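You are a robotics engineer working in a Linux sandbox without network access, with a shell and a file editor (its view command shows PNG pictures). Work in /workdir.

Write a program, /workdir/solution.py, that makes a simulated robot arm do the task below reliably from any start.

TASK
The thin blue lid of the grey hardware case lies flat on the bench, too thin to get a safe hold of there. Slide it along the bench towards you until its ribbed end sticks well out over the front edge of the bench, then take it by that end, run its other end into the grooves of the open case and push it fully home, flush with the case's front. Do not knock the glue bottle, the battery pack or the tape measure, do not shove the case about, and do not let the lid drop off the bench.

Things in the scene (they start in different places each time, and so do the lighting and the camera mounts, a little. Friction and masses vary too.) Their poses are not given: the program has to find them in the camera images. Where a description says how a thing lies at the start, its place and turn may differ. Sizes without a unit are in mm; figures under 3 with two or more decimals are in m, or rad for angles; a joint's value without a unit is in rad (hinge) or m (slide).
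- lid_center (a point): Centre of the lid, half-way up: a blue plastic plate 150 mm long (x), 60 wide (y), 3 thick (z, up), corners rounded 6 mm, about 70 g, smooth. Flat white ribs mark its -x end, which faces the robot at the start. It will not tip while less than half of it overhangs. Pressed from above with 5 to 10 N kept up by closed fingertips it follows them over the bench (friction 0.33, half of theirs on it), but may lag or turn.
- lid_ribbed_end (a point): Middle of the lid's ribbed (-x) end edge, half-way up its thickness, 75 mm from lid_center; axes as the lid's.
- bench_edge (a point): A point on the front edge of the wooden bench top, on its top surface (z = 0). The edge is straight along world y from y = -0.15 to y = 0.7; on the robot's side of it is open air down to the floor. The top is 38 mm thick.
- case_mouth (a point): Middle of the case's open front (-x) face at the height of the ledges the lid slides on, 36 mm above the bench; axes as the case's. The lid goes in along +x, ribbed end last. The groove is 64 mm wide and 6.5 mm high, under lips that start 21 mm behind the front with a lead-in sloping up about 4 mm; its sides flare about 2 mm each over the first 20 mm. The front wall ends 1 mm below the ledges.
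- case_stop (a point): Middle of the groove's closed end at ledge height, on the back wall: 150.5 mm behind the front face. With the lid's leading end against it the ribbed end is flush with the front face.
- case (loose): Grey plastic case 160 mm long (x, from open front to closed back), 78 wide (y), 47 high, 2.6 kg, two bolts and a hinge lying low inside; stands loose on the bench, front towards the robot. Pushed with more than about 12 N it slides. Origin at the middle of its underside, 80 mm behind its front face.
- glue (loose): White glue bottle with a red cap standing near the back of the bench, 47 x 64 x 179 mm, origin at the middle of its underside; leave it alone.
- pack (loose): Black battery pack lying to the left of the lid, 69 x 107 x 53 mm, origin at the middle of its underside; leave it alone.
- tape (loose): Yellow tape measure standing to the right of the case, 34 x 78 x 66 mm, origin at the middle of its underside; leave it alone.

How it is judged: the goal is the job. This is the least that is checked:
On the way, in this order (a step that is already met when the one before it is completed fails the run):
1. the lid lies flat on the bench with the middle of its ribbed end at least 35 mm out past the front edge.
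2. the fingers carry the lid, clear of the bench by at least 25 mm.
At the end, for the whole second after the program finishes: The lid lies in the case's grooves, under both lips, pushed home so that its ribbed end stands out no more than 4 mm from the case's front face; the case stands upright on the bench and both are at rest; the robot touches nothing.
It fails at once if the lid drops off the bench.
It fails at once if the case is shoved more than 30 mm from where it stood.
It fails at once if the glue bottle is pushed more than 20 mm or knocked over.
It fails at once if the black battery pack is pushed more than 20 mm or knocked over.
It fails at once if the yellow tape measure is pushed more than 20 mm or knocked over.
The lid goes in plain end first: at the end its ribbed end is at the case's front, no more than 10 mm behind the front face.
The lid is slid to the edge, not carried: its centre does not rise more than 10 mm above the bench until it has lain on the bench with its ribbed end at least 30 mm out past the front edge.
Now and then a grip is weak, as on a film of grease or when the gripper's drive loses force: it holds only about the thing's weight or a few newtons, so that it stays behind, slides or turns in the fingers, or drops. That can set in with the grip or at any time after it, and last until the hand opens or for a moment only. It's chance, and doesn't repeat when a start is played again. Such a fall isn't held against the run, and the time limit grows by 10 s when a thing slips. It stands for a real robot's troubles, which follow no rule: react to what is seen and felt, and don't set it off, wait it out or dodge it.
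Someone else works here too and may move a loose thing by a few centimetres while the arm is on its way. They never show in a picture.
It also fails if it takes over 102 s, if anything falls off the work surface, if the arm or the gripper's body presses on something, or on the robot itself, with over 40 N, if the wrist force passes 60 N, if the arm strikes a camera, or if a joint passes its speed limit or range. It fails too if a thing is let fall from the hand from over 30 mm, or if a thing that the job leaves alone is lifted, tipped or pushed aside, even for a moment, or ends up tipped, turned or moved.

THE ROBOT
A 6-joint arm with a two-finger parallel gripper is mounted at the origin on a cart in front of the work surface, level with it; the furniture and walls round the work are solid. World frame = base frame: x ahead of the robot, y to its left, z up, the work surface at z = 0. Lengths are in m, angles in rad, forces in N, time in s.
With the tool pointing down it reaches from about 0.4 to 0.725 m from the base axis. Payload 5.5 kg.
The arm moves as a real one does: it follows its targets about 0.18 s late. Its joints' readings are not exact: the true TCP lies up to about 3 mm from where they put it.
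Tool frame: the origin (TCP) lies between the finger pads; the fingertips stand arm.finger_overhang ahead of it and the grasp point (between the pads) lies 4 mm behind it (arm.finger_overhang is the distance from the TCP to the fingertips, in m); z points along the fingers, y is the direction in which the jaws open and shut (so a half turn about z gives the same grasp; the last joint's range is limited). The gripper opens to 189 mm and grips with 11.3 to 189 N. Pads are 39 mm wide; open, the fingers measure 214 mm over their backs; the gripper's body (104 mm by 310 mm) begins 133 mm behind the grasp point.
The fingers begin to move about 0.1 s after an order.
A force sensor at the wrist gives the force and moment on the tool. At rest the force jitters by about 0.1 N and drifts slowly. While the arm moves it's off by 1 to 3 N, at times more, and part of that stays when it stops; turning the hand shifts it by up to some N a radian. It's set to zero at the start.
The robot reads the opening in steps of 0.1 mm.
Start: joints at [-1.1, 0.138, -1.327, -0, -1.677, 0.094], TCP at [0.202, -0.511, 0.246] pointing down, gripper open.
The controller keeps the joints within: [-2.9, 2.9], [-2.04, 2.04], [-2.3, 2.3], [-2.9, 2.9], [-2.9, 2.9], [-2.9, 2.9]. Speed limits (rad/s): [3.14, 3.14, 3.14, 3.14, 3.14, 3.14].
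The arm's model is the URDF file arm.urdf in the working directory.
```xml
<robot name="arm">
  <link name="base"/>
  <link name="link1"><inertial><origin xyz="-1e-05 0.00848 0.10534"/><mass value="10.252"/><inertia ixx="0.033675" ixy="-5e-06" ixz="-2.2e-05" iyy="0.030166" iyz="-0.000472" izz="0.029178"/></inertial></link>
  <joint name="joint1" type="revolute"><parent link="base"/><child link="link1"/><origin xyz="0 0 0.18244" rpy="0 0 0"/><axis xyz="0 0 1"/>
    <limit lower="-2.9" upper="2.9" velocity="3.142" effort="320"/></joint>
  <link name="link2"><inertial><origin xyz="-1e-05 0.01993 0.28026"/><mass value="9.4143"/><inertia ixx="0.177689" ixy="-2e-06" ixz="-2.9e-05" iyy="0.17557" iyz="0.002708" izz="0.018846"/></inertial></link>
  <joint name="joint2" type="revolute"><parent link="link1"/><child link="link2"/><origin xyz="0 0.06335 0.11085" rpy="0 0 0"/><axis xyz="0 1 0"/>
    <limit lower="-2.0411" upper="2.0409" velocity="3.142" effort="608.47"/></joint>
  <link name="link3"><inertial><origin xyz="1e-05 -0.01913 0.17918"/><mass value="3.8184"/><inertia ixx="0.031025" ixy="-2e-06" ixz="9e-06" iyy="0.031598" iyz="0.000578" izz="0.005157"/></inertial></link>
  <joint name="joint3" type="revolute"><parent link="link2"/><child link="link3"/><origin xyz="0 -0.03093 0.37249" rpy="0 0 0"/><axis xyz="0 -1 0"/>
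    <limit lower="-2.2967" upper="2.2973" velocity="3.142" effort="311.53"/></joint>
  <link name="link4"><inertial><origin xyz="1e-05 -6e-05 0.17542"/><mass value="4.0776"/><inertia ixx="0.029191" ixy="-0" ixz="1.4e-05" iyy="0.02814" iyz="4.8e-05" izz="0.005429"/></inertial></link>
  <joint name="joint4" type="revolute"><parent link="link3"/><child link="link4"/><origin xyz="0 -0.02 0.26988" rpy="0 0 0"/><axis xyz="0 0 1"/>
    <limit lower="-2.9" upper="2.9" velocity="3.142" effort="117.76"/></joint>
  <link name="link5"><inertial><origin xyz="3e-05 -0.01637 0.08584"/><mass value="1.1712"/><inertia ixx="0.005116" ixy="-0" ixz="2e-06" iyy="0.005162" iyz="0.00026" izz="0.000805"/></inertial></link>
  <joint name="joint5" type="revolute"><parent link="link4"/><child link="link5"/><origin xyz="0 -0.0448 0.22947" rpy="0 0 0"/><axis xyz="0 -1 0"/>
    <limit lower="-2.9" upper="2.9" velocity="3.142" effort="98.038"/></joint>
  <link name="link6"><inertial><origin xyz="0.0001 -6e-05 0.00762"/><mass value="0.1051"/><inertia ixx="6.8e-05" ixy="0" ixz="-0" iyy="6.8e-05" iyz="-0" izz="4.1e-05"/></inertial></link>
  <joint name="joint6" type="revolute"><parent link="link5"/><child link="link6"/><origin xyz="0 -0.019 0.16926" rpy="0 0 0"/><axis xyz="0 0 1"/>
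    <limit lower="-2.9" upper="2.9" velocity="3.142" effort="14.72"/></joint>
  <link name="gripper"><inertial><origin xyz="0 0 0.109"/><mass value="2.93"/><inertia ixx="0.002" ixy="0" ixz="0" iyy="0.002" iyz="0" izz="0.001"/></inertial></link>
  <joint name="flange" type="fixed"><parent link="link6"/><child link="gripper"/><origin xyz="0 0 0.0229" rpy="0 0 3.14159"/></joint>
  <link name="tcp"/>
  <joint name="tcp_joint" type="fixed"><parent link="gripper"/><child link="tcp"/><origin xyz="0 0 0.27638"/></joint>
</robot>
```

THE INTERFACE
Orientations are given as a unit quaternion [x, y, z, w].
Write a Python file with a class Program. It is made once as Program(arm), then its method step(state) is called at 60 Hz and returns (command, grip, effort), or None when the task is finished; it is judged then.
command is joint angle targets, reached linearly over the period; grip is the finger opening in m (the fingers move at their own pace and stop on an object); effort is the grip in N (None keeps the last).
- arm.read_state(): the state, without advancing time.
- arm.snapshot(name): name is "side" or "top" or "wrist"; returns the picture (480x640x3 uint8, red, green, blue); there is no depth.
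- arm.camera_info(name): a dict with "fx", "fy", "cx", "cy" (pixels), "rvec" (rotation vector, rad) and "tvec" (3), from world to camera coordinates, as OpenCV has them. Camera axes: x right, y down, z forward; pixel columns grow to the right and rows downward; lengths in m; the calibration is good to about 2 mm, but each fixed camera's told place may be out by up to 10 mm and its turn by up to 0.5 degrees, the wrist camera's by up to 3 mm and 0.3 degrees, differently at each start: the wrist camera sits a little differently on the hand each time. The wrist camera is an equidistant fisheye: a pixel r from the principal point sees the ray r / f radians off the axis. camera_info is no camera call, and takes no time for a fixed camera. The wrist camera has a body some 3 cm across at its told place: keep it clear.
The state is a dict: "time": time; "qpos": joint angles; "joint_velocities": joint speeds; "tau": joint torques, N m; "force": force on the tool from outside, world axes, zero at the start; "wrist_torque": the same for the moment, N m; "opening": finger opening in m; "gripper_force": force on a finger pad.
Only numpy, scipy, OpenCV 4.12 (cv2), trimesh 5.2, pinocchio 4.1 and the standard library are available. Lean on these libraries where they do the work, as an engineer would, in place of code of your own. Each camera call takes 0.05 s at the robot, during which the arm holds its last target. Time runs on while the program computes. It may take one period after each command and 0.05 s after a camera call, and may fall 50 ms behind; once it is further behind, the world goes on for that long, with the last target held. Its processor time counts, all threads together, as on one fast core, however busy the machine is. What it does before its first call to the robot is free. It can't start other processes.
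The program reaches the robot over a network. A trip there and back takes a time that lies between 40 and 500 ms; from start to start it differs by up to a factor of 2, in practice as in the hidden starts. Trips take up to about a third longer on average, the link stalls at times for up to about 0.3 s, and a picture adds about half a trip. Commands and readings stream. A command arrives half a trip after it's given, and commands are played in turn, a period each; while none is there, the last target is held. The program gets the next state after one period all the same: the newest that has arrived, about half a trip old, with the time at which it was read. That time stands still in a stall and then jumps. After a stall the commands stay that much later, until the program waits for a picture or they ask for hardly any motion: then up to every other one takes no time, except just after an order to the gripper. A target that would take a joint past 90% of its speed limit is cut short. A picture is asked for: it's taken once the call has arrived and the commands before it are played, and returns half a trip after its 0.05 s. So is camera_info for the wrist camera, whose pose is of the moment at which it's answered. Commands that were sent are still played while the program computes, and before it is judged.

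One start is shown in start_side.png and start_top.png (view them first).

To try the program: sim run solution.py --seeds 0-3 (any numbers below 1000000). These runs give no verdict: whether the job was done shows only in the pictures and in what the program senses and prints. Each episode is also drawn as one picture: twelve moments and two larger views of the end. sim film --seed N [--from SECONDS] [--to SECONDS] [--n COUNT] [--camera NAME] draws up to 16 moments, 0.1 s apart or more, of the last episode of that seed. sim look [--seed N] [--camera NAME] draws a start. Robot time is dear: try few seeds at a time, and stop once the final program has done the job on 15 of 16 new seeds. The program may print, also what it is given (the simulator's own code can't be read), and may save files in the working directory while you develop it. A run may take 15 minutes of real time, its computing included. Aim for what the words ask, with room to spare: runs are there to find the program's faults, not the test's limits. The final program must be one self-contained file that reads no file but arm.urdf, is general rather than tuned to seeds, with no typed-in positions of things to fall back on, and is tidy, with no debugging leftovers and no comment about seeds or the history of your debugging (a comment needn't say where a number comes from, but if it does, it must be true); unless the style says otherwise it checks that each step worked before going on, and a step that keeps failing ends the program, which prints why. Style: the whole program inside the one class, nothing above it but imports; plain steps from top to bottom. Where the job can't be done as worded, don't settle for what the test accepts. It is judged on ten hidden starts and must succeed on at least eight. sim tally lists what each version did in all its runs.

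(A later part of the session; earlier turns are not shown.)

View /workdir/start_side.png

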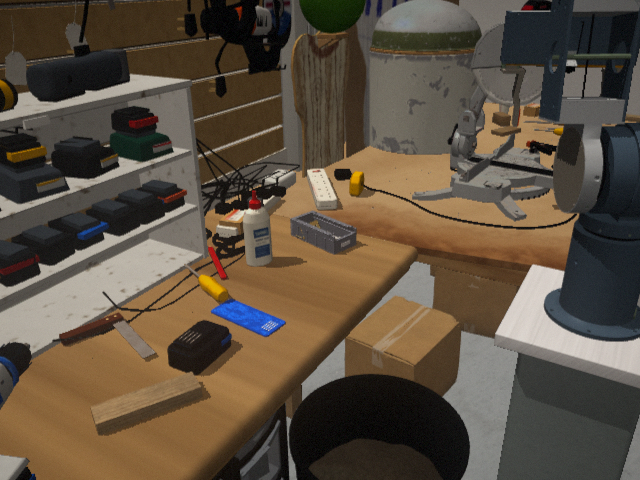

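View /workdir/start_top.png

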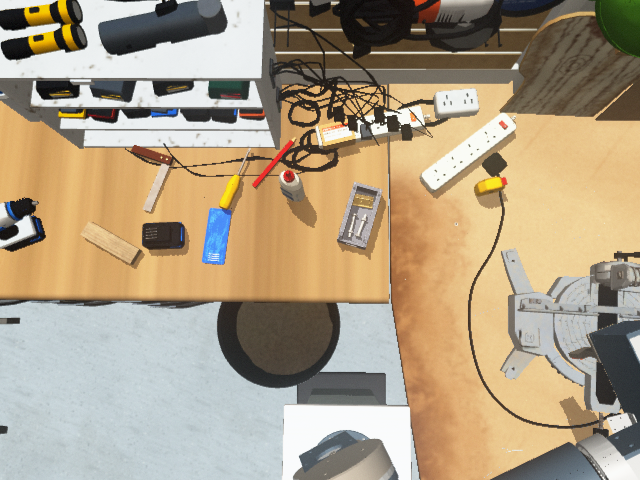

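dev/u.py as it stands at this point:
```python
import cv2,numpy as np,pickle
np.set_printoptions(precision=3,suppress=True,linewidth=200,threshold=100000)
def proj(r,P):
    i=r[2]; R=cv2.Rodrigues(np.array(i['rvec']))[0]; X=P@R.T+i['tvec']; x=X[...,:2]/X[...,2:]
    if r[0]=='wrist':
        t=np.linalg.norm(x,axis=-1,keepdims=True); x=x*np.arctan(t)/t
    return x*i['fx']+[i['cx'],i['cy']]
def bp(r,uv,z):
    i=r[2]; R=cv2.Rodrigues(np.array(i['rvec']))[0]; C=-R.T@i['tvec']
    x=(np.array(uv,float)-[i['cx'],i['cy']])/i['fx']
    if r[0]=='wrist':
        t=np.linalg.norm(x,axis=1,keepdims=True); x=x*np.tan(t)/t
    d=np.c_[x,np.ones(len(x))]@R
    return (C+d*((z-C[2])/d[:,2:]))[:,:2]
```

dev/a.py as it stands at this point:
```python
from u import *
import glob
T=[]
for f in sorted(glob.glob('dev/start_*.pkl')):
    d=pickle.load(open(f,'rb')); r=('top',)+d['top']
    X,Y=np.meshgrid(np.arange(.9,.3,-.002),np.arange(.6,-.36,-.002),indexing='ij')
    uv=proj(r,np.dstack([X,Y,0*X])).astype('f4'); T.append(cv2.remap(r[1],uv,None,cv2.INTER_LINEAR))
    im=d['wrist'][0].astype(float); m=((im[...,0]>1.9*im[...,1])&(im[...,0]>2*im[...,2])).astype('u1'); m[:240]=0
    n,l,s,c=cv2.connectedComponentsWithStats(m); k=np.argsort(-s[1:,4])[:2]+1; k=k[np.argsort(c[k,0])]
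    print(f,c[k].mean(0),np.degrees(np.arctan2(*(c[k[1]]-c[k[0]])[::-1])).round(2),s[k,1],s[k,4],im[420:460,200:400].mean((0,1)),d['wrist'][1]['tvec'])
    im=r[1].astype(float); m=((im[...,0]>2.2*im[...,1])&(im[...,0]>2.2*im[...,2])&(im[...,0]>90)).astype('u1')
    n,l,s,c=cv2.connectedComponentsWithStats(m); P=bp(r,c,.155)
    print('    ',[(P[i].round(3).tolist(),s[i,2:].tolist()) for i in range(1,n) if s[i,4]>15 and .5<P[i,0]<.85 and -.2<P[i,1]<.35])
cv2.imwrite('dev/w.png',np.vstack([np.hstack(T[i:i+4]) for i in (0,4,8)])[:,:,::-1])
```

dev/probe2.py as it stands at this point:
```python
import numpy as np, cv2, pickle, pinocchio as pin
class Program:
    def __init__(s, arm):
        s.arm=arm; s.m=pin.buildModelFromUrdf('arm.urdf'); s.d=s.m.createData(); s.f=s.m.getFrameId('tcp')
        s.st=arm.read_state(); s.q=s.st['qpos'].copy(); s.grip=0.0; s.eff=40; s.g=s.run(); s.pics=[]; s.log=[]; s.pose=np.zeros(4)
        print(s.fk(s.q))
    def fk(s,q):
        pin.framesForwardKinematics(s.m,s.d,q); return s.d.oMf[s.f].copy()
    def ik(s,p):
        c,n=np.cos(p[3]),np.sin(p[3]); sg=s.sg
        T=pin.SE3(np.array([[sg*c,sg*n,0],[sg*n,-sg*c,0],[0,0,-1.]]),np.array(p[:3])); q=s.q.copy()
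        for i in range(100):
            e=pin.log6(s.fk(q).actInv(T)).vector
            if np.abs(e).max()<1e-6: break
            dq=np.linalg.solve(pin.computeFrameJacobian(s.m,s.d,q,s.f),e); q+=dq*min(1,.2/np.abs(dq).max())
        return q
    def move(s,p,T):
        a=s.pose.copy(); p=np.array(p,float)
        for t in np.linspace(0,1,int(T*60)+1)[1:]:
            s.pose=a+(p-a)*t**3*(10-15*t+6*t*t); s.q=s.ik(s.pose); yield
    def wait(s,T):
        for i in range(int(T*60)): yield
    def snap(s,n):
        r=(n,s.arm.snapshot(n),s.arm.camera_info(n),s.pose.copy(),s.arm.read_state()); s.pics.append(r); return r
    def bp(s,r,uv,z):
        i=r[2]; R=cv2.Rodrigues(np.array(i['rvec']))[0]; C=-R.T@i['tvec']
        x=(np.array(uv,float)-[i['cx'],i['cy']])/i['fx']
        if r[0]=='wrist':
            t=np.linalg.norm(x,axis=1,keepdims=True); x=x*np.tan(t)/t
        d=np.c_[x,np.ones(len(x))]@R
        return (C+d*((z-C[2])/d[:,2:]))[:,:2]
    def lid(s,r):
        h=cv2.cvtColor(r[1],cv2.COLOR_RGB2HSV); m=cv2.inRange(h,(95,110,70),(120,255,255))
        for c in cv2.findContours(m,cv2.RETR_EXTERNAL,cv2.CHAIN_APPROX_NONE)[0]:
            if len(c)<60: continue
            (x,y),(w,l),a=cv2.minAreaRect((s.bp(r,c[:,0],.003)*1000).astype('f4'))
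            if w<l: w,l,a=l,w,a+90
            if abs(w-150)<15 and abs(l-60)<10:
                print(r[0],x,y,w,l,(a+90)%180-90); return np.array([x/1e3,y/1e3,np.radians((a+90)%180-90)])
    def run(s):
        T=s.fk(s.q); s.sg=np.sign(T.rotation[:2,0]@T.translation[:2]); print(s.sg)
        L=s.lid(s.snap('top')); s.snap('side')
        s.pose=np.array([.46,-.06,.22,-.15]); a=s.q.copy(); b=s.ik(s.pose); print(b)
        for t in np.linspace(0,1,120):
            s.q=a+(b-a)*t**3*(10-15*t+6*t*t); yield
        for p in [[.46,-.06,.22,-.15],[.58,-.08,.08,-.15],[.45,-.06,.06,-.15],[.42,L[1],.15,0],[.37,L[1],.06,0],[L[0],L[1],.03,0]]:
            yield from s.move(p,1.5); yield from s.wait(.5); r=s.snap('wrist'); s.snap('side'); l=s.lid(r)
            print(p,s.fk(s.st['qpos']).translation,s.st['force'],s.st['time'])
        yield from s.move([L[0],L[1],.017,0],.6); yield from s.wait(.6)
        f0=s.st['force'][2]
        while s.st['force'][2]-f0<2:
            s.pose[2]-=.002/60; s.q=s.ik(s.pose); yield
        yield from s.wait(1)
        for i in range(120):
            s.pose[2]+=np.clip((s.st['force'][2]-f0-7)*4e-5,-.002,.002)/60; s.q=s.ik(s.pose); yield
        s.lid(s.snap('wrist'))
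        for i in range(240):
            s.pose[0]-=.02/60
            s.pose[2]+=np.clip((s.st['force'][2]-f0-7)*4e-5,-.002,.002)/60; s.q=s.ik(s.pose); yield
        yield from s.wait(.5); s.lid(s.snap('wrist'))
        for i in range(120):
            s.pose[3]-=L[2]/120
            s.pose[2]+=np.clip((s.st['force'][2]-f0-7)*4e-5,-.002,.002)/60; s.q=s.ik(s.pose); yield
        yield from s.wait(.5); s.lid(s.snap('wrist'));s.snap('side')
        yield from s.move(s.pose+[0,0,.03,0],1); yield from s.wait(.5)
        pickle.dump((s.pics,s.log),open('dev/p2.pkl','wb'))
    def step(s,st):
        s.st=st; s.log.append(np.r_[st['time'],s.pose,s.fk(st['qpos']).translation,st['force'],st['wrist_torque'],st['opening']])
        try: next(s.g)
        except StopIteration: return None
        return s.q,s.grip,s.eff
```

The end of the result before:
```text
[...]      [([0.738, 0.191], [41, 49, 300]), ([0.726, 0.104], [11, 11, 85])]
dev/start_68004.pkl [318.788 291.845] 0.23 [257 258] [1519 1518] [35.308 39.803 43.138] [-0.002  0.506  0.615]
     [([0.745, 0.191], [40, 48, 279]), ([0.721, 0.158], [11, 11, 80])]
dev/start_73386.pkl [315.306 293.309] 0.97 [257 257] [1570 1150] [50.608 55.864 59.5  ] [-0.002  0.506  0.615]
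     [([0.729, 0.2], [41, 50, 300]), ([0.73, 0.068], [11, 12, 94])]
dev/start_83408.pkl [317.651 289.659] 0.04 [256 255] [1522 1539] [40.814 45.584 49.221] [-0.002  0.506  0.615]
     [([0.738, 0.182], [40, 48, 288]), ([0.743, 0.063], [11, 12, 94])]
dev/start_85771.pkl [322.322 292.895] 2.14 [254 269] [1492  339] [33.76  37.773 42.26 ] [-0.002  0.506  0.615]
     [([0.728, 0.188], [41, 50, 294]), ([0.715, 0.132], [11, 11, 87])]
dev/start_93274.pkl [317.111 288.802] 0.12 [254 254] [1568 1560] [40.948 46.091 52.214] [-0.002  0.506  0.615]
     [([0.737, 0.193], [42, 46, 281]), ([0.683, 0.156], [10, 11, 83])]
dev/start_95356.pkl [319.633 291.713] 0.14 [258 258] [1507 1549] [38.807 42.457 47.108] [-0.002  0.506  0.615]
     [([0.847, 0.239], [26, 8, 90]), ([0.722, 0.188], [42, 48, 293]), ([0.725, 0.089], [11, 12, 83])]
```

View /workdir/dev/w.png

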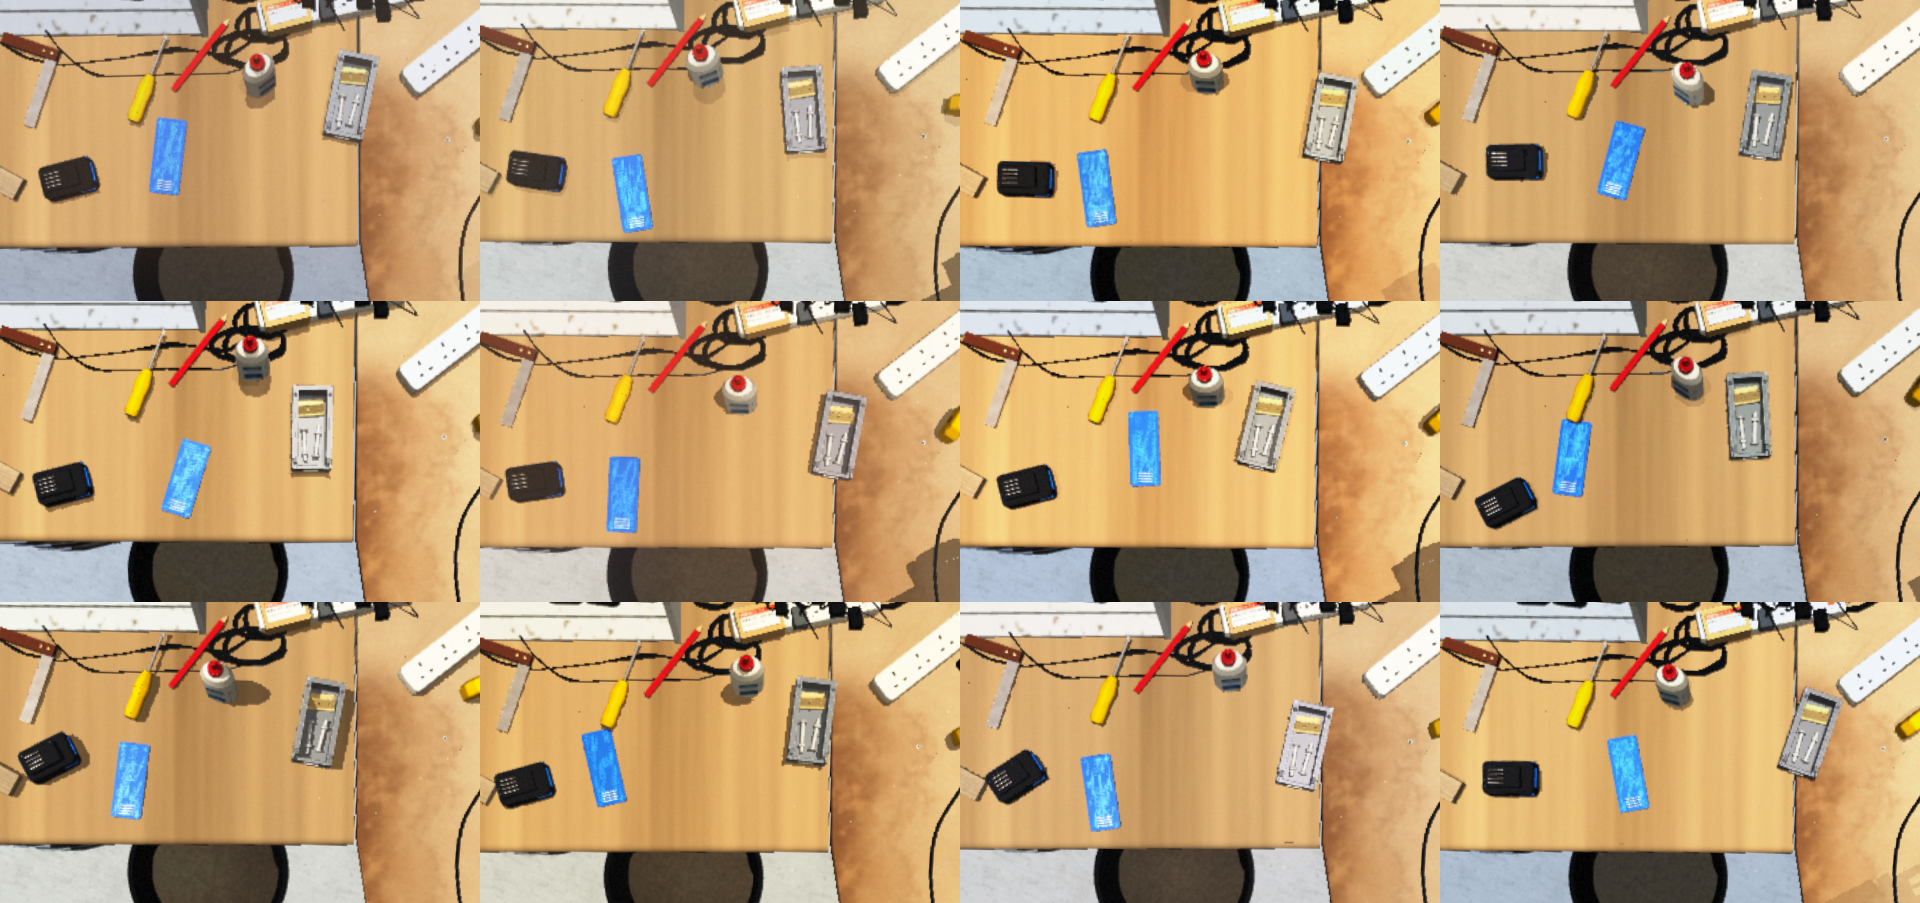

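```bash
cd /workdir; cat > solution.py <<'E'
from types import SimpleNamespace

import cv2
import numpy as np
import pinocchio as pin
from scipy.optimize import least_squares


class Program:
    """Slide the lid over the bench edge, pinch its sides, feed it into the case, push it home.

    The steps are generators that yield once per control period. The tool always points down, so
    a hand pose is (x, y, z, yaw). A thing's place is (x, y, yaw): of the lid's centre, or of the
    middle of the case's front face.
    """

    DT = 1 / 60
    TRIES = 3

    LID_LENGTH, LID_WIDTH, LID_THICKNESS, LID_CORNER = 0.150, 0.060, 0.003, 0.006
    CASE_LENGTH, CASE_WIDTH, CASE_HEIGHT = 0.160, 0.078, 0.047
    LEDGE_HEIGHT, GROOVE_HEIGHT, LIP_GAP = 0.036, 0.0065, 0.055
    GLUE_CAP_HEIGHT = 0.155
    PAD_HALF_WIDTH, FINGER_THICKNESS, GRASP_POINT = 0.0195, 0.0125, 0.004
    BODY_HALF_SIZE = (0.052, 0.155)
    REACH = (0.40, 0.725)

    OVERHANG = 0.052        # of the ribbed end past the bench edge
    PRESS_FORCE = 7.5
    HOLD = 0.013            # from the ribbed end to the middle of the pads
    GRIP_FORCE = 40.0
    OPENING = 0.078
    CARRY_HEIGHT = 0.068    # of the lid's underside; the fingertips then clear the case
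    FEED_DEPTHS = (0.045, 0.105)
    JAM_FORCE = 7.0
    HOME_FORCE = 4.0

    WOOD_TONE, BLUE_TONE = -0.11, 0.24    # wood lies below, the lid above, grey in between

    def __init__(self, arm):
        self.arm = arm
        self.model = pin.buildModelFromUrdf("arm.urdf")
        self.data = self.model.createData()
        self.tcp = self.model.getFrameId("tcp")
        self.state = arm.read_state()
        self.joints = np.array(self.state["qpos"])
        self.joint_error = np.zeros(6)
        self.height_error = 0.0
        self.grip = 0.0
        self.wrist_info = arm.camera_info("wrist")
        self.mount = self.hand().actInv(self.camera_pose(self.wrist_info))
        self.target = self.edge = self.lid = self.case = self.glue = self.pick_place = None
        self.steps = self.job()

    def step(self, state):
        self.state = state
        try:
            next(self.steps)
        except StopIteration:
            return None
        except RuntimeError as reason:
            self.say(f"Giving up: {reason}.")
            return None
        return self.joints - self.joint_error, self.grip, self.GRIP_FORCE

    def say(self, text):
        print(f"{self.state['time']:5.1f} s  {text}")

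    # ---------------------------------------------------------------- the job

    def job(self):
        yield from self.survey()
        for _ in range(self.TRIES):
            yield from self.bring_lid_to_edge()
            if (yield from self.pick_up()) and (yield from self.line_up()) and (yield from self.feed_in()):
                break
            yield from self.lay_back()
        else:
            raise RuntimeError("the lid could not be brought into the grooves")
        yield from self.push_home()

    def survey(self):
        """Find the things from above, then calibrate the wrist camera and find the bench edge."""
        top = self.picture("top")
        self.lid = self.find_lid(top)
        self.case = self.find_case(top, (self.REACH[1] - 0.1, 0.0, 0.0), (0.2, 0.4), 0.6)
        self.glue = self.find_glue(top)
        yield from self.swing(self.above_lid())
        self.calibrate_mount(self.picture("wrist"))
        _, skew = self.find_edge(self.picture("wrist"))
        self.joint_error[5] += skew    # the edge runs along y, so any skew is the hand's own
        self.joints[5] += skew
        self.target[3] -= skew
        self.edge, _ = self.find_edge(self.picture("wrist"))

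    def above_lid(self):
        return np.array([max(self.lid[0] - 0.13, self.REACH[0]), self.lid[1], 0.17, 0.0])

    def bring_lid_to_edge(self):
        """Slide the lid until the open fingers can pass the bench edge on both sides of its end."""
        for _ in range(self.TRIES):
            yield from self.move(self.above_lid())
            self.lid = self.find_lid(self.picture("wrist"))
            if not self.ready_to_pick():
                if not (yield from self.press_on_lid()):
                    continue
                yield from self.drag_lid()
                yield from self.move(self.target + [0, 0, 0.025, 0], settle=False)
            self.grip = self.OPENING
            yield from self.move(self.holding(self.lid, 0.03))
            self.lid = self.fit_lid(self.picture("wrist"), self.lid, 0.0)[:3]
            if self.ready_to_pick():
                self.say(f"The ribbed end overhangs by {1000 * self.overhang():.0f} mm.")
                return
        raise RuntimeError("the lid does not follow the fingertips to the edge")

    def overhang(self):
        return self.edge - self.ahead(self.lid, -self.LID_LENGTH / 2)[0]

    def ready_to_pick(self):
        fingers = (self.HOLD + self.PAD_HALF_WIDTH) * np.cos(self.lid[2])
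        fingers += (self.OPENING / 2 + self.FINGER_THICKNESS) * abs(np.sin(self.lid[2]))
        return self.overhang() > max(fingers + 0.006, self.OVERHANG - 0.008)

    def slide_goal(self):
        """Square to the edge, and far enough to the left for the hand to reach the ribbed end."""
        end = self.edge - self.OVERHANG
        leftmost = np.sqrt(max(self.REACH[0] ** 2 - (end + self.HOLD) ** 2, 0.0))
        return np.array([end + self.LID_LENGTH / 2, max(self.lid[1], leftmost), 0.0])

    def press_on_lid(self):
        """Land on the lid while already moving the way it is to go.

        A joint that reverses under contact adds its friction to the press, several times what is wanted.
        """
        self.grip = 0.0
        touch = self.LID_THICKNESS + self.arm.finger_overhang
        for _ in range(self.TRIES):
            way = self.slide_goal()[:2] - self.lid[:2]
            way /= np.linalg.norm(way)
            spot = self.ahead(self.lid, 0.008)[:2]
            yaw = self.yaw_clear_of_glue(spot - 0.024 * way, self.lid[2])
            yield from self.move([*(spot - 0.024 * way), touch + 0.016, yaw])
            before, self.lid = self.lid, self.fit_lid(self.picture("wrist"), self.lid, 0.0)[:3]
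            if np.linalg.norm((self.lid - before)[:2]) < 0.006:
                break
            self.say("The lid has been moved.")
        else:
            return False
        yield from self.move([*(spot - 0.012 * way), touch + 0.004, yaw], settle=False)
        yield from self.wait(0.2)
        self.tare = yield from self.mean_force()
        if not (yield from self.creep([*(0.0045 * way), -0.0015], 5.5, [0, 0, 1], 2.0)):
            self.say("The fingertips did not feel the lid.")
            return False
        self.height_error = self.hand().translation[2] - touch
        return True

    def yaw_clear_of_glue(self, spot, wanted):
        """The hand's yaw nearest the wanted one at which its wide body keeps off the bottle."""
        def clearance(yaw):
            return self.outside(self.local((*spot, yaw), self.glue), self.BODY_HALF_SIZE)
        yaws = sorted([wanted, *np.linspace(-0.85, 0.85, 35)], key=lambda yaw: abs(yaw - wanted))
        return max(yaws, key=lambda yaw: min(clearance(yaw), 0.06))

    def drag_lid(self):
        """Drag under a steady press. The lid only turns with the fingertips while it slides."""
        goal = self.slide_goal()
        for _ in range(self.TRIES):
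            self.lid = self.fit_lid(self.picture("wrist"), self.lid, 0.0)[:3]
            rest = goal - self.lid
            if abs(rest[0]) < 0.004 and abs(rest[1]) < 0.02:
                return
            start = np.array([*self.hand().translation[:2], self.target[3]])
            lead = self.target[[0, 1, 3]] - start
            seconds = 0.8 + np.linalg.norm(rest[:2]) / 0.035
            for share in [*self.ease(seconds), *np.ones(20)]:
                self.target[[0, 1, 3]] = start + lead + (rest - lead) * share
                excess = self.state["force"][2] - self.tare[2] - self.PRESS_FORCE
                if 0.005 < share < 0.995:    # at a standstill the joints stick and the press cannot respond
                    self.target[2] += np.clip(1e-4 * excess, -0.001, 0.004) * self.DT
                yield from self.send()

    def holding(self, lid, height):
        """The hand pose that holds the ribbed end of a lid with its underside at this height."""
        x, y, yaw = self.ahead(lid, self.HOLD - self.LID_LENGTH / 2)
        return np.array([x, y, self.hand_height(height), yaw])

    def hand_height(self, height):
        return height + self.LID_THICKNESS / 2 - self.GRASP_POINT + self.height_error

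    def pick_up(self):
        """Pinch the overhanging end by its sides and lift it in over the bench."""
        self.pick_place = self.slide_goal()
        yield from self.move(self.holding(self.lid, 0.02), settle=False)
        if not (yield from self.move(self.holding(self.lid, 0.0), speed=0.03, limit=self.JAM_FORCE)):
            self.say("The fingers met something beside the lid.")
            return False
        self.grip = 0.0
        yield from self.wait_for_fingers()
        if not self.pinching():
            self.say("The fingers did not close on the lid.")
            return False
        yield from self.move(self.holding(self.lid, 0.012), settle=False)
        yield from self.move(self.holding(self.ahead(self.lid, 0.04), self.CARRY_HEIGHT))
        return self.check_hold(self.picture("wrist"))

    def pinching(self):
        return abs(self.state["opening"] - self.LID_WIDTH) < 0.008

    def see_held_lid(self, view):
        """Update the place of the lid in the fingers. Return its slope and how far it has slid."""
        expected = self.ahead(self.target[[0, 1, 3]], self.LID_LENGTH / 2 - self.HOLD)
        fit = self.fit_lid(view, expected, self.target[2] - self.hand_height(0.0), may_slope=True)
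        self.lid = fit[:3]
        return fit[3], np.linalg.norm((self.lid - expected)[:2])

    def check_hold(self, view):
        if not self.pinching():
            self.say("The lid has slipped out of the fingers.")
            return False
        slope, slid = self.see_held_lid(view)
        if abs(slope) > 0.025 or slid > 0.008:
            self.say(f"The lid has slipped in the fingers: {np.degrees(slope):.1f} degrees, {1000 * slid:.0f} mm.")
            return False
        return True

    def line_up(self):
        """Measure the case from right above it, then bring the lid's plain end to its mouth."""
        for _ in range(self.TRIES + 1):
            x, y, yaw = viewpoint = self.ahead(self.case, -0.012)
            yield from self.move([x, y, self.hand_height(self.CARRY_HEIGHT), yaw])
            view = self.picture("wrist")
            if not self.check_hold(view):
                return False
            self.case = self.find_case(view, self.ahead(self.case, self.CASE_LENGTH / 2), (0.07, 0.07), 0.4)
            along, across = self.local(viewpoint, self.case[:2])
            if along > 0.028 or abs(across) > 0.02:
                self.say("The case is not fully in view.")
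                continue
            self.case = self.fit_case_sides(view, self.case, 0.08)
            self.case = self.fit_case_end(view, self.case, self.CASE_LENGTH, self.CASE_HEIGHT)

            entry = self.LEDGE_HEIGHT + self.GROOVE_HEIGHT / 2    # half-way between ledge and lead-in
            yield from self.move(self.feeding(-0.024, self.CARRY_HEIGHT), settle=False)
            yield from self.move(self.feeding(-0.024, entry), settle=False)
            free = yield from self.move(self.feeding(-0.014, entry), speed=0.02, limit=self.JAM_FORCE)
            view = self.picture("wrist")
            if not self.check_hold(view):
                return False
            mouth = self.fit_case_end(view, self.fit_case_sides(view, self.case, 0.0), 0.0, 0.0)
            if free and np.linalg.norm((mouth - self.case)[:2]) < 0.005:
                return True
            self.say("The case is not where it was.")
            yield from self.move(self.feeding(-0.024, self.CARRY_HEIGHT), settle=False)
        return False

    def feeding(self, depth, height):
        """The hand pose that puts the lid, as it was last seen in the fingers, this deep into the case."""
        hand = self.hand()
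        goal = self.ahead(self.case, depth - self.LID_LENGTH / 2)
        spot = self.world(goal, self.local(self.lid, self.seen_from[:2]))
        return np.array([*spot, self.hand_height(height), self.seen_from[2] + goal[2] - self.lid[2]])

    def feed_in(self):
        """Run the lid along the middle of the grooves until well over half of it is inside."""
        height = self.LEDGE_HEIGHT + (self.GROOVE_HEIGHT - self.LID_THICKNESS) / 2
        for depth in self.FEED_DEPTHS:
            if not (yield from self.move(self.feeding(depth, height), speed=0.025, limit=self.JAM_FORCE)):
                self.say("The lid jams.")
                return False
            view = self.picture("wrist")
            self.case = self.fit_case_sides(view, self.case, 0.02)
            reached, under_lips = self.see_lid_in_case(view)
            if reached < depth - 0.015 or not under_lips:
                self.say("The lid has missed the grooves.")
                return False
        self.say(f"The lid is {1000 * reached:.0f} mm into the grooves.")
        return True

    def lay_back(self):
        """Back out of the case and, if the lid is still in the fingers, lay it down at the edge again."""
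        if self.pinching():
            inside = self.local(self.case, self.target[:2])
            if abs(inside[1]) < self.CASE_WIDTH:
                back = max(inside[0] + self.LID_LENGTH, 0.0)
                yield from self.move(self.target - [*(back * self.heading(self.case)), 0, 0], speed=0.08, settle=False)
            height = self.target[2] - self.hand_height(0.0)
            yield from self.move(self.holding(self.ahead(self.pick_place, 0.03), min(height, 0.025)), speed=0.15)
        if self.pinching():
            self.see_held_lid(self.picture("wrist"))
            yield from self.move(self.target + [self.pick_place[0] - self.lid[0], 0, 0, 0], settle=False)
            yield from self.move([*self.target[:2], self.hand_height(0.001), self.target[3]], speed=0.03,
                                 limit=self.JAM_FORCE)
            self.grip = self.OPENING
            yield from self.wait_for_fingers()
        yield from self.move([*self.target[:2], 0.08, self.target[3]], settle=False)

    def push_home(self):
        """Let go, and push on the ribbed end with closed fingertips until the lid meets its stop."""
        self.grip = self.OPENING
        yield from self.wait_for_fingers()
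        height = self.LEDGE_HEIGHT - 0.002 + self.arm.finger_overhang + self.height_error

        def behind(gap, rise=0.0):
            x, y, yaw = self.ahead(self.case, -gap - self.PAD_HALF_WIDTH)
            return [x, y, height + rise, yaw]

        proud = self.LID_LENGTH - self.see_lid_in_case(self.picture("wrist"))[0]
        for _ in range(self.TRIES):
            yield from self.move(behind(proud + 0.016))
            self.grip = 0.0
            yield from self.wait_for_fingers()
            if (yield from self.move(behind(0.004), speed=0.03, limit=self.JAM_FORCE)):
                self.tare = yield from self.mean_force()
                way = np.array([*self.heading(self.case), 0.0])
                yield from self.creep(0.002 * way, 4.0, -way, self.HOME_FORCE)
            stopped = -self.local(self.case, self.target[:2])[0] - self.PAD_HALF_WIDTH
            yield from self.move(behind(stopped + 0.012), settle=False)
            yield from self.move(behind(stopped + 0.012, 0.08))
            view = self.picture("wrist")
            self.case = self.fit_case_sides(view, self.case, 0.04)
            if stopped < 0.01:
                self.case = self.fit_case_end(view, self.case, self.CASE_LENGTH, self.CASE_HEIGHT)
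            depth, under_lips = self.see_lid_in_case(view)
            proud = self.LID_LENGTH - depth
            self.say(f"The ribbed end stands {1000 * proud:.1f} mm out of the case.")
            if proud < 0.002 and under_lips:
                self.say("The lid is home.")
                return
        raise RuntimeError("the lid does not go fully home")

    # ---------------------------------------------------------------- motion

    def forward(self, joints):
        pin.framesForwardKinematics(self.model, self.data, joints)
        return self.data.oMf[self.tcp].copy()

    def hand(self):
        return self.forward(self.state["qpos"] + self.joint_error)

    def inverse(self, pose):
        wanted = pin.SE3(pin.rpy.rpyToMatrix(np.pi, 0.0, pose[3]), np.array(pose[:3]))
        joints = self.joints.copy()
        for _ in range(60):
            error = pin.log6(self.forward(joints).actInv(wanted)).vector
            if np.abs(error).max() < 1e-6 and np.all(np.abs(joints) < self.model.upperPositionLimit - 0.02):
                return joints
            change = np.linalg.solve(pin.computeFrameJacobian(self.model, self.data, joints, self.tcp), error)
            joints += change / max(1.0, np.abs(change).max() / 0.2)
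        raise RuntimeError(f"the hand pose {np.round(pose, 3)} is out of reach")

    def send(self):
        self.joints = self.inverse(self.target)
        yield

    def ease(self, seconds):
        return (1 - np.cos(np.linspace(0, np.pi, int(seconds / self.DT) + 1)[1:])) / 2

    def wait(self, seconds):
        for _ in range(round(seconds / self.DT)):
            yield

    def wait_for_fingers(self):
        yield from self.wait(0.5)
        for _ in range(12):
            before = self.state
            yield from self.wait(0.15)
            if self.state["time"] - before["time"] > 0.1 and abs(self.state["opening"] - before["opening"]) < 3e-4:
                if abs(self.state["opening"] - self.grip) < 0.002 or self.state["gripper_force"] > 0.2:
                    return

    def mean_force(self):
        forces = []
        for _ in range(10):
            forces.append(self.state["force"])
            yield
        return np.mean(forces, axis=0)

    def settled(self):
        return (np.linalg.norm(self.hand().translation - self.target[:3]) < 5e-4
                and np.abs(self.state["joint_velocities"]).max() < 0.01)

    def swing(self, pose):
        """Move in joint space."""
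        start, end = self.joints, self.inverse(pose)
        for share in self.ease(0.6 + np.abs(end - start).max() / 0.9):
            self.joints = start + (end - start) * share
            yield
        self.target = np.array(pose)
        yield from self.move(pose)

    def move(self, pose, speed=0.2, limit=np.inf, settle=True):
        """Move in a straight line. If the force changes by more than the limit, stop and return False."""
        start, change = self.target, np.array(pose) - self.target
        seconds = max(np.linalg.norm(change[:3]) / speed, abs(change[3]) / 1.0)
        shares = self.ease(0.4 + seconds) if seconds > 0 else []
        force = self.state["force"]
        load = np.zeros(3)
        for share in [*shares, *np.ones(75 if settle else 0)]:
            self.target = start + change * share
            yield from self.send()
            load += 0.3 * (self.state["force"] - force - load)
            if np.linalg.norm(load) > limit:
                yield from self.move([*self.hand().translation, self.target[3]])
                return False
            if share == 1 and self.settled():
                break
        return True

    def creep(self, velocity, seconds, direction, force):
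        """Advance slowly until this force is felt along the direction; False if it never is."""
        felt = 0.0
        for _ in range(round(seconds / self.DT)):
            self.target[:3] += np.array(velocity) * self.DT
            yield from self.send()
            felt += 0.5 * ((self.state["force"] - self.tare) @ direction - felt)
            if felt > force:
                return True
        return False

    # ---------------------------------------------------------------- plane geometry

    @staticmethod
    def heading(place):
        return np.array([np.cos(place[2]), np.sin(place[2])])

    def ahead(self, place, distance):
        return np.array([*(place[:2] + distance * self.heading(place)), place[2]])

    def world(self, place, points):
        c, s = self.heading(place)
        return np.asarray(points) @ [[c, s], [-s, c]] + place[:2]

    def local(self, place, points):
        c, s = self.heading(place)
        return (np.asarray(points) - place[:2]) @ [[c, -s], [s, c]]

    @staticmethod
    def outside(points, half_size):
        """Signed distance of points from a rectangle about the origin."""
        excess = np.abs(points) - half_size
        return np.linalg.norm(np.maximum(excess, 0), axis=-1) + np.minimum(excess.max(axis=-1), 0)

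    # ---------------------------------------------------------------- cameras

    @staticmethod
    def camera_pose(info):
        return pin.SE3(cv2.Rodrigues(np.array(info["rvec"]))[0], np.array(info["tvec"])).inverse()

    def picture(self, name):
        image = self.arm.snapshot(name)
        self.state = self.arm.read_state()
        if name != "wrist":
            info = self.arm.camera_info(name)
            return self.view(image, info, self.camera_pose(info), False)
        pose = self.hand() * self.mount
        pose.translation[2] -= self.height_error
        self.seen_from = np.array([*self.hand().translation[:2], self.target[3]])
        return self.view(image, self.wrist_info, pose, True)

    @staticmethod
    def view(image, info, pose, fisheye):
        """A picture with its camera. The tone, blue against red, hardly changes in shadow."""
        red, green, blue = cv2.split(cv2.GaussianBlur(image.astype(np.float32), (0, 0), 0.6))
        return SimpleNamespace(tone=(blue - red) / (blue + red + 10), light=np.log(green + 10),
                               redness=red / (np.maximum(green, blue) + 5), pose=pose, fisheye=fisheye,
                               focal=np.array([info["fx"], info["fy"]]), centre=np.array([info["cx"], info["cy"]]))

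    @staticmethod
    def project(view, points):
        rays = (points - view.pose.translation) @ view.pose.rotation
        flat = rays[..., :2] / rays[..., 2:]
        if view.fisheye:
            radius = np.linalg.norm(flat, axis=-1, keepdims=True) + 1e-9
            flat *= np.arctan(radius) / radius
        return flat * view.focal + view.centre

    @staticmethod
    def rays(view, pixels):
        flat = (pixels - view.centre) / view.focal
        if view.fisheye:
            angle = np.linalg.norm(flat, axis=-1, keepdims=True) + 1e-9
            flat *= np.tan(angle) / angle
        return np.insert(flat, 2, 1.0, axis=-1) @ view.pose.rotation.T

    def on_plane(self, view, pixels, height):
        rays, eye = self.rays(view, pixels), view.pose.translation
        return eye[:2] + rays[..., :2] * (height - eye[2]) / rays[..., 2:]

    def resample(self, view, place, along, across, height):
        """Tone and light on a level grid in a place's axes; NaN where the camera cannot see."""
        grid = self.world(place, np.dstack(np.meshgrid(along, across, indexing="ij")))
        pixels = self.project(view, np.insert(grid, 2, height, axis=-1)).astype(np.float32)
        return [cv2.remap(layer, pixels, None, cv2.INTER_LINEAR, borderValue=np.nan)
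                for layer in (view.tone, view.light)]

    @staticmethod
    def outlines(layer, level, least_area):
        """Outlines, to a third of a pixel, of the patches where a layer exceeds a level."""
        mask = cv2.resize(layer, None, fx=3, fy=3, interpolation=cv2.INTER_LINEAR) > level
        contours, _ = cv2.findContours(mask.astype(np.uint8), cv2.RETR_EXTERNAL, cv2.CHAIN_APPROX_NONE)
        return [(c[:, 0] - 1) / 3 for c in contours if cv2.contourArea(c) > 9 * least_area]

    @staticmethod
    def bounding_box(points):
        """Place, length and width of the smallest rectangle round the points."""
        (x, y), (length, width), angle = cv2.minAreaRect((1000 * points).astype(np.float32))
        if length < width:
            length, width, angle = width, length, angle + 90
        return np.array([x / 1000, y / 1000, np.radians((angle + 90) % 180 - 90)]), length / 1000, width / 1000

    # ---------------------------------------------------------------- finding things

    def calibrate_mount(self, view):
        """Shift the wrist camera so that the corner of the closed red pads is seen where it is."""
        hand = self.hand()
        corner = hand.act(np.array([self.PAD_HALF_WIDTH, 0.0, self.arm.finger_overhang]))
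        expected = self.project(view, corner)
        pads = np.argwhere(view.redness > 1.6)[:, ::-1]
        pads = pads[np.all(np.abs(pads - expected) < (14, 20), axis=1)]
        if len(pads) < 40:
            raise RuntimeError("the wrist camera does not see the closed finger pads")
        seen = self.on_plane(view, np.array([pads[:, 0].mean(), pads[:, 1].min() - 0.5]), corner[2])
        self.mount.translation += hand.rotation.T @ [*(corner[:2] - seen), 0.0]

    def find_edge(self, view):
        """The x and the apparent yaw of the line where the wood ends, on the robot's side of the lid."""
        along, across = np.arange(-0.27, -0.005, 0.0005), np.arange(-0.25, 0.25, 0.005)
        found = []
        for yaw in np.arange(-0.05, 0.05, 0.002):
            tone, _ = self.resample(view, (*self.lid[:2], yaw), along, across, 0.0)
            profile = self.wood_ends(tone[::-1], 4).mean(axis=1)[::-1]
            found.append((profile.max(), self.lid[0] + along[profile.argmax()], yaw))
        strength, x, yaw = max(found)
        if strength < 0.2:
            raise RuntimeError("the bench edge is not to be seen")
        return x, yaw

    def wood_ends(self, tone, span):
        """How clearly, from 0 to 1, wood gives way to something grey going down the rows."""
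        padded = np.pad(tone, ((span, span), (0, 0)), constant_values=np.nan)
        before, after = padded[:-2 * span], padded[2 * span:]
        rise = np.tanh(np.maximum(after - before, 0) / 0.25)
        return np.where((before < self.WOOD_TONE) & (after < self.BLUE_TONE), rise, 0.0)

    def find_glue(self, view):
        """The bottle's cap: the round red patch nearest the lid."""
        caps = []
        for outline in self.outlines(view.redness, 2.0, 30):
            place, length, width = self.bounding_box(self.on_plane(view, outline, self.GLUE_CAP_HEIGHT))
            if 0.018 < width and length < 0.04:
                caps.append(place[:2])
        if not caps:
            raise RuntimeError("the glue bottle is not to be seen")
        return min(caps, key=lambda cap: np.linalg.norm(cap - self.lid[:2]))

    def find_lid(self, view):
        """The blue patch that has the size of the lid lying on the bench."""
        for outline in self.outlines(view.tone, self.BLUE_TONE, 300):
            place, length, width = self.bounding_box(self.on_plane(view, outline, self.LID_THICKNESS))
            if abs(length - self.LID_LENGTH) < 0.015 and abs(width - self.LID_WIDTH) < 0.01:
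                return self.fit_lid(view, place, 0.0)[:3]
        raise RuntimeError("the lid is not to be seen lying on the bench")

    def lid_outline(self, view, spot, height):
        """The outline of the blue patch at or nearest to a spot."""
        def nearness(outline):
            points = self.on_plane(view, outline, height) - spot
            return cv2.pointPolygonTest((1000 * points).astype(np.float32), (0, 0), True)
        outlines = self.outlines(view.tone, self.BLUE_TONE, 300)
        if not outlines:
            raise RuntimeError("the lid is out of sight")
        return max(outlines, key=nearness)

    def fit_lid(self, view, guess, height, may_slope=False):
        """Place and slope of a lid whose plain end is in view; height is its underside's where it is held."""
        top = height + self.LID_THICKNESS
        half = np.array([self.LID_LENGTH, self.LID_WIDTH]) / 2
        outline = self.lid_outline(view, self.ahead(guess, 0.06)[:2], top)[::4]
        points = self.local(guess, self.on_plane(view, outline, top))
        end = points[points[:, 0] > points[:, 0].max() - 0.025]
        centre = self.world(guess, [end[:, 0].max() - half[0], (end[:, 1].min() + end[:, 1].max()) / 2])
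        rays, eye = self.rays(view, outline), view.pose.translation

        def misfit(fit):
            x, y, yaw, slope, blur = fit
            slope *= may_slope
            axes = pin.rpy.rpyToMatrix(0.0, slope, yaw)
            origin = (eye - [x, y, top - (half[0] - self.HOLD) * np.sin(slope)]) @ axes
            turned = rays @ axes
            hits = origin[:2] - turned[:, :2] * origin[2] / turned[:, 2:]
            distance = self.outside(hits, half - self.LID_CORNER) - self.LID_CORNER
            return np.append(distance - blur * may_slope, [0.01 * (fit[3] - slope), blur])

        fit = np.array([*centre, guess[2], 0.0, 0.0])
        for scale in (0.003, 0.0005):
            fit = least_squares(misfit, fit, loss="cauchy", f_scale=scale, x_scale=[1, 1, 15, 30, 1], max_nfev=30).x
        return fit[:4]

    def find_case(self, view, around, half_range, turn_range):
        """Rough place of the case: the best match for a grey box with wood round it, centred within range."""
        cell, rim = 0.003, 4
        box = np.ones((round(self.CASE_LENGTH / cell), round(self.CASE_WIDTH / cell) | 1), np.float32)
        box[rim:-rim, rim:-rim] = 0.3
        template = np.pad(box, rim, constant_values=-1)
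        margin = 0.12
        along, across = (np.arange(-half - margin, half + margin, cell) for half in half_range)
        tone, _ = self.resample(view, around, along, across, self.CASE_HEIGHT)
        grey = np.where(tone < self.BLUE_TONE, np.clip((tone - self.WOOD_TONE) / 0.04, -1, 1), 0).astype(np.float32)
        allowed = np.outer(np.abs(along) < half_range[0], np.abs(across) < half_range[1])
        canvas = np.pad(template, [((81 - size) // 2,) * 2 for size in template.shape])
        found = []
        for turn in np.arange(-turn_range, turn_range + 1e-6, 0.04):
            kernel = cv2.warpAffine(canvas, cv2.getRotationMatrix2D((40, 40), np.degrees(turn), 1), (81, 81))
            match = cv2.filter2D(grey, -1, kernel) / np.abs(template).sum()
            _, score, _, (column, row) = cv2.minMaxLoc(match, allowed.astype(np.uint8))
            found.append((score, *self.world(around, [along[row], across[column]]), around[2] + turn))
        score, *centre = max(found)
        self.dbg = score
        if score < 0.3:
            raise RuntimeError("the case is not to be seen")
        return self.ahead(np.array(centre), -self.CASE_LENGTH / 2)

    def fit_case_sides(self, view, case, turn_range):
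        """Shift and turn the case's place onto the outer and inner edges of its lips."""
        cell, span = 0.0002, 4
        along, across = np.arange(0.02, 0.15, 0.002), np.arange(-250, 251) * cell
        shifts = np.arange(-45, 46)
        outer, inner = round(self.CASE_WIDTH / 2 / cell), round(self.LIP_GAP / 2 / cell)
        middle = self.ahead(case, along.mean())
        found = []
        for turn in np.arange(-turn_range, turn_range + 1e-6, 0.002):
            place = self.ahead(middle + [0, 0, turn], -along.mean())
            tone, light = (layer.T for layer in self.resample(view, place, along, across, self.CASE_HEIGHT))
            right = self.wood_ends(tone, span).sum(axis=1)
            left = self.wood_ends(tone[::-1], span).sum(axis=1)[::-1]
            lines = 0.3 * np.nansum(np.tanh(np.abs(np.roll(light, span, 0) - np.roll(light, -span, 0)) / 0.4), axis=1)
            at = 250 + shifts
            score = right[at - outer] + left[at + outer] + lines[at - inner] + lines[at + inner]
            found.append((score.max(), *self.world(place, [0.0, shifts[score.argmax()] * cell]), place[2]))
        return np.array(max(found)[1:])

    def fit_case_end(self, view, case, distance, height):
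        """Shift the case's place lengthwise onto its outline this far behind the front, at this height."""
        outwards = 1 if distance > 0 else -1
        shifts = outwards * np.arange(0.012, -0.012, -0.0002)
        tone, _ = self.resample(view, case, distance + shifts, np.arange(-0.036, 0.037, 0.001), height)
        return self.ahead(case, shifts[self.wood_ends(tone, 4).sum(axis=1).argmax()])

    def see_lid_in_case(self, view):
        """How deep the lid's plain end is in the case, and whether both lips cover its sides."""
        top = self.LEDGE_HEIGHT + self.LID_THICKNESS
        points = self.local(self.case, self.on_plane(view, self.lid_outline(view, self.ahead(self.case, 0.03)[:2], top), top))
        depth = np.median(points[(np.abs(points[:, 1]) < 0.02) & (points[:, 0] > points[:, 0].max() - 0.01), 0])
        sides = points[(points[:, 0] > 0.034) & (points[:, 0] < depth - 0.003), 1]
        self.dbg = (depth, sides.min(), sides.max()) if len(sides) else depth
        return depth, len(sides) > 0 and np.ptp(sides) < self.LID_WIDTH + 0.001
E
cat > dev/wrap.py <<'E'
import numpy as np, pickle, os
ns={}; exec(open('solution.py').read(),ns); B=ns['Program']
np.set_printoptions(precision=4,suppress=True,linewidth=200)
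class Program(B):
    def __init__(s,arm):
        s.pics=[]; s.log=[]; s.id=None; s.dbg=None; super().__init__(arm)
    def view(s,image,info,pose,fisheye):
        if s.id is None: s.id=int(abs(info['tvec'][0])*1e7)%100000; print('id',s.id)
        s.pics.append((image,info,pose.homogeneous,fisheye,s.state['time'],s.lid,s.case)); return B.view(image,info,pose,fisheye)
    def phase(s):
        g=s.steps; n=[]
        while g is not None and hasattr(g,'gi_code'): n.append(g.gi_code.co_name); g=g.gi_yieldfrom
        return '/'.join(x for x in n[1:] if x!='send')
    def step(s,st):
        try: r=super().step(st)
        except Exception:
            import traceback; print(traceback.format_exc()); r=None
        if s.target is not None: s.log.append((s.phase(),np.r_[st['time'],s.target,s.hand().translation,st['force'],st['opening'],st['gripper_force']]))
        if r is None:
            print('herr',s.height_error,'jerr',s.joint_error[5],'mount',s.mount.translation)
            pickle.dump((s.pics,s.log),open('dev/run_%d.pkl'%s.id,'wb'))
        return r
def wrap(n):
    def f(s,*a,**k):
        s.dbg=None; r=getattr(B,n)(s,*a,**k); print('   %.1f'%s.state['time'],n,np.array(r),'' if s.dbg is None else np.array(s.dbg)); return r
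    setattr(Program,n,f)
for n in 'find_edge find_glue fit_lid find_case fit_case_sides fit_case_end see_lid_in_case yaw_clear_of_glue'.split(): wrap(n)
E
cat > dev/a.py <<'E'
from u import *
import glob,sys,time; sys.path.insert(0,'.')
from solution import Program
P=Program.__new__(Program)
for f in sorted(glob.glob('dev/start_*.pkl')):
    d=pickle.load(open(f,'rb')); im,i=d['top']; v=P.view(im,i,P.camera_pose(i),False); t=time.process_time()
    P.lid=P.find_lid(v); print(f,P.lid,P.find_case(v,(.625,0,0),(.2,.4),.6),round(P.dbg,2),P.find_glue(v),time.process_time()-t)
p,l=pickle.load(open('dev/p2.pkl','rb'))
w=[P.view(x[1],x[2],P.camera_pose(x[2]),True) for x in p if x[0]=='wrist']
P.lid=P.find_lid(w[3]); t=time.process_time();print(P.lid,P.find_edge(w[3]),time.process_time()-t)
for k in (5,6): print(P.fit_lid(w[k],P.lid+[.03,-.02,.1],0))
for k in (7,8): print(P.fit_lid(w[k],P.lid+[-.08,0,0],0))
for k in (0,1):
    c=P.find_case(w[k],(.68,-.03,-.1),(.07,.07),.4); print(c,P.dbg);t=time.process_time(); c=P.fit_case_sides(w[k],c,.08); print(c,time.process_time()-t); c=P.fit_case_end(w[k],c,.16,.047); print(c)
print(P.fit_case_end(w[2],P.fit_case_sides(w[2],c,0),0,0))
t,l=P.resample(w[1],c,np.arange(.14,.147,.001),np.arange(-.042,.0421,.0005),.047); print(np.c_[np.arange(-42,42.1,.5),t.mean(0),l.mean(0)][np.r_[0:12,24:34,135:145,157:169]].T)
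E
python3 dev/a.py
```

```text
dev/start_16449.pkl [ 0.587  0.264 -0.095] [ 0.623 -0.081 -0.2  ] 0.76 [0.729 0.081] 0.26492847200000025
dev/start_1713.pkl [0.514 0.295 0.155] [ 0.591 -0.049  0.08 ] 0.79 [0.747 0.147] 0.20679145900000018
dev/start_19744.pkl [0.523 0.327 0.117] [ 0.575 -0.117 -0.2  ] 0.76 [0.734 0.107] 0.19652689999999984
dev/start_19824.pkl [ 0.579  0.239 -0.259] [ 0.58  -0.033 -0.16 ] 0.79 [0.716 0.103] 0.20406201899999976
dev/start_38020.pkl [ 0.545  0.229 -0.285] [ 0.558 -0.019  0.   ] 0.78 [0.763 0.095] 0.2022994800000002
dev/start_44930.pkl [ 0.515  0.315 -0.043] [ 0.545 -0.096 -0.2  ] 0.77 [0.694 0.08 ] 0.1909720199999998
dev/start_61918.pkl [0.606 0.233 0.04 ] [ 0.563  0.012 -0.24 ] 0.74 [0.709 0.106] 0.19325956999999994
dev/start_67270.pkl [ 0.587  0.337 -0.13 ] [ 0.582 -0.016  0.04 ] 0.8 [0.726 0.104] 0.19479744900000018
dev/start_68004.pkl [ 0.543  0.34  -0.119] [ 0.572 -0.018 -0.2  ] 0.75 [0.721 0.157] 0.2150604300000003
dev/start_73386.pkl [0.569 0.353 0.224] [ 0.574 -0.048 -0.12 ] 0.77 [0.731 0.067] 0.21407932000000018
dev/start_83408.pkl [0.519 0.319 0.134] [ 0.527 -0.066 -0.2  ] 0.76 [0.743 0.062] 0.2039716199999999
dev/start_85771.pkl [0.558 0.224 0.184] [ 0.553 -0.108 -0.32 ] 0.76 [0.715 0.132] 0.18565424000000075
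dev/start_93274.pkl [ 0.555  0.307 -0.161] [ 0.588 -0.07   0.   ] 0.8 [0.683 0.157] 0.19696783000000018
dev/start_95356.pkl [ 0.543  0.269 -0.229] [ 0.564 -0.036 -0.28 ] 0.75 [0.725 0.089] 0.18274050999999947
[ 0.571  0.243 -0.234] (np.float64(0.40993414429967134), np.float64(0.018000000000000058)) 0.4187209799999998
[ 0.57   0.24  -0.232  0.   ]
[ 0.571  0.24  -0.231  0.   ]
[ 0.491  0.238 -0.234  0.   ]
[ 0.491  0.239 -0.195  0.   ]
[ 0.574 -0.032 -0.1  ] 0.7760552763938904
[ 0.574 -0.03  -0.13 ] 0.47014627200000003
[ 0.576 -0.03  -0.13 ]
[ 0.577 -0.036 -0.1  ] 0.8043014407157898
[ 0.577 -0.032 -0.13 ] 0.4754097909999997
[ 0.577 -0.032 -0.13 ]
[ 0.577 -0.03  -0.13 ]
[[-42.    -41.5   -41.    -40.5   -40.    -39.5   -39.    -38.5   -38.    -37.5   -37.    -36.5   -30.    -29.5   -29.    -28.5   -28.    -27.5   -27.    -26.5   -26.    -25.5    25.5    26.
   26.5    27.     27.5    28.     28.5    29.     29.5    30.     36.5    37.     37.5    38.     38.5    39.     39.5    40.     40.5    41.     41.5    42.   ]
 [ -0.2    -0.172  -0.128  -0.073  -0.019   0.002   0.007   0.005   0.004   0.005   0.006   0.008   0.006   0.006   0.006   0.005   0.005   0.005   0.006   0.007   0.008   0.007   0.009   0.008
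    0.008   0.008   0.006   0.005   0.004   0.003   0.003   0.003   0.008   0.007   0.004  -0.01   -0.035  -0.088  -0.138  -0.177  -0.195  -0.202  -0.201  -0.201]
 [  4.486   4.447   4.398   4.359   4.443   4.623   4.82    4.943   4.957   4.93    4.881   4.859   4.997   5.032   5.049   5.028   4.961   4.87    4.775   4.728   4.707   4.705   4.358   4.379
    4.42    4.536   4.716   4.876   4.986   5.027   5.011   4.975   4.886   4.933   4.973   4.999   5.011   5.013   5.016   5.023   5.027   5.03    5.03    5.031]]
```

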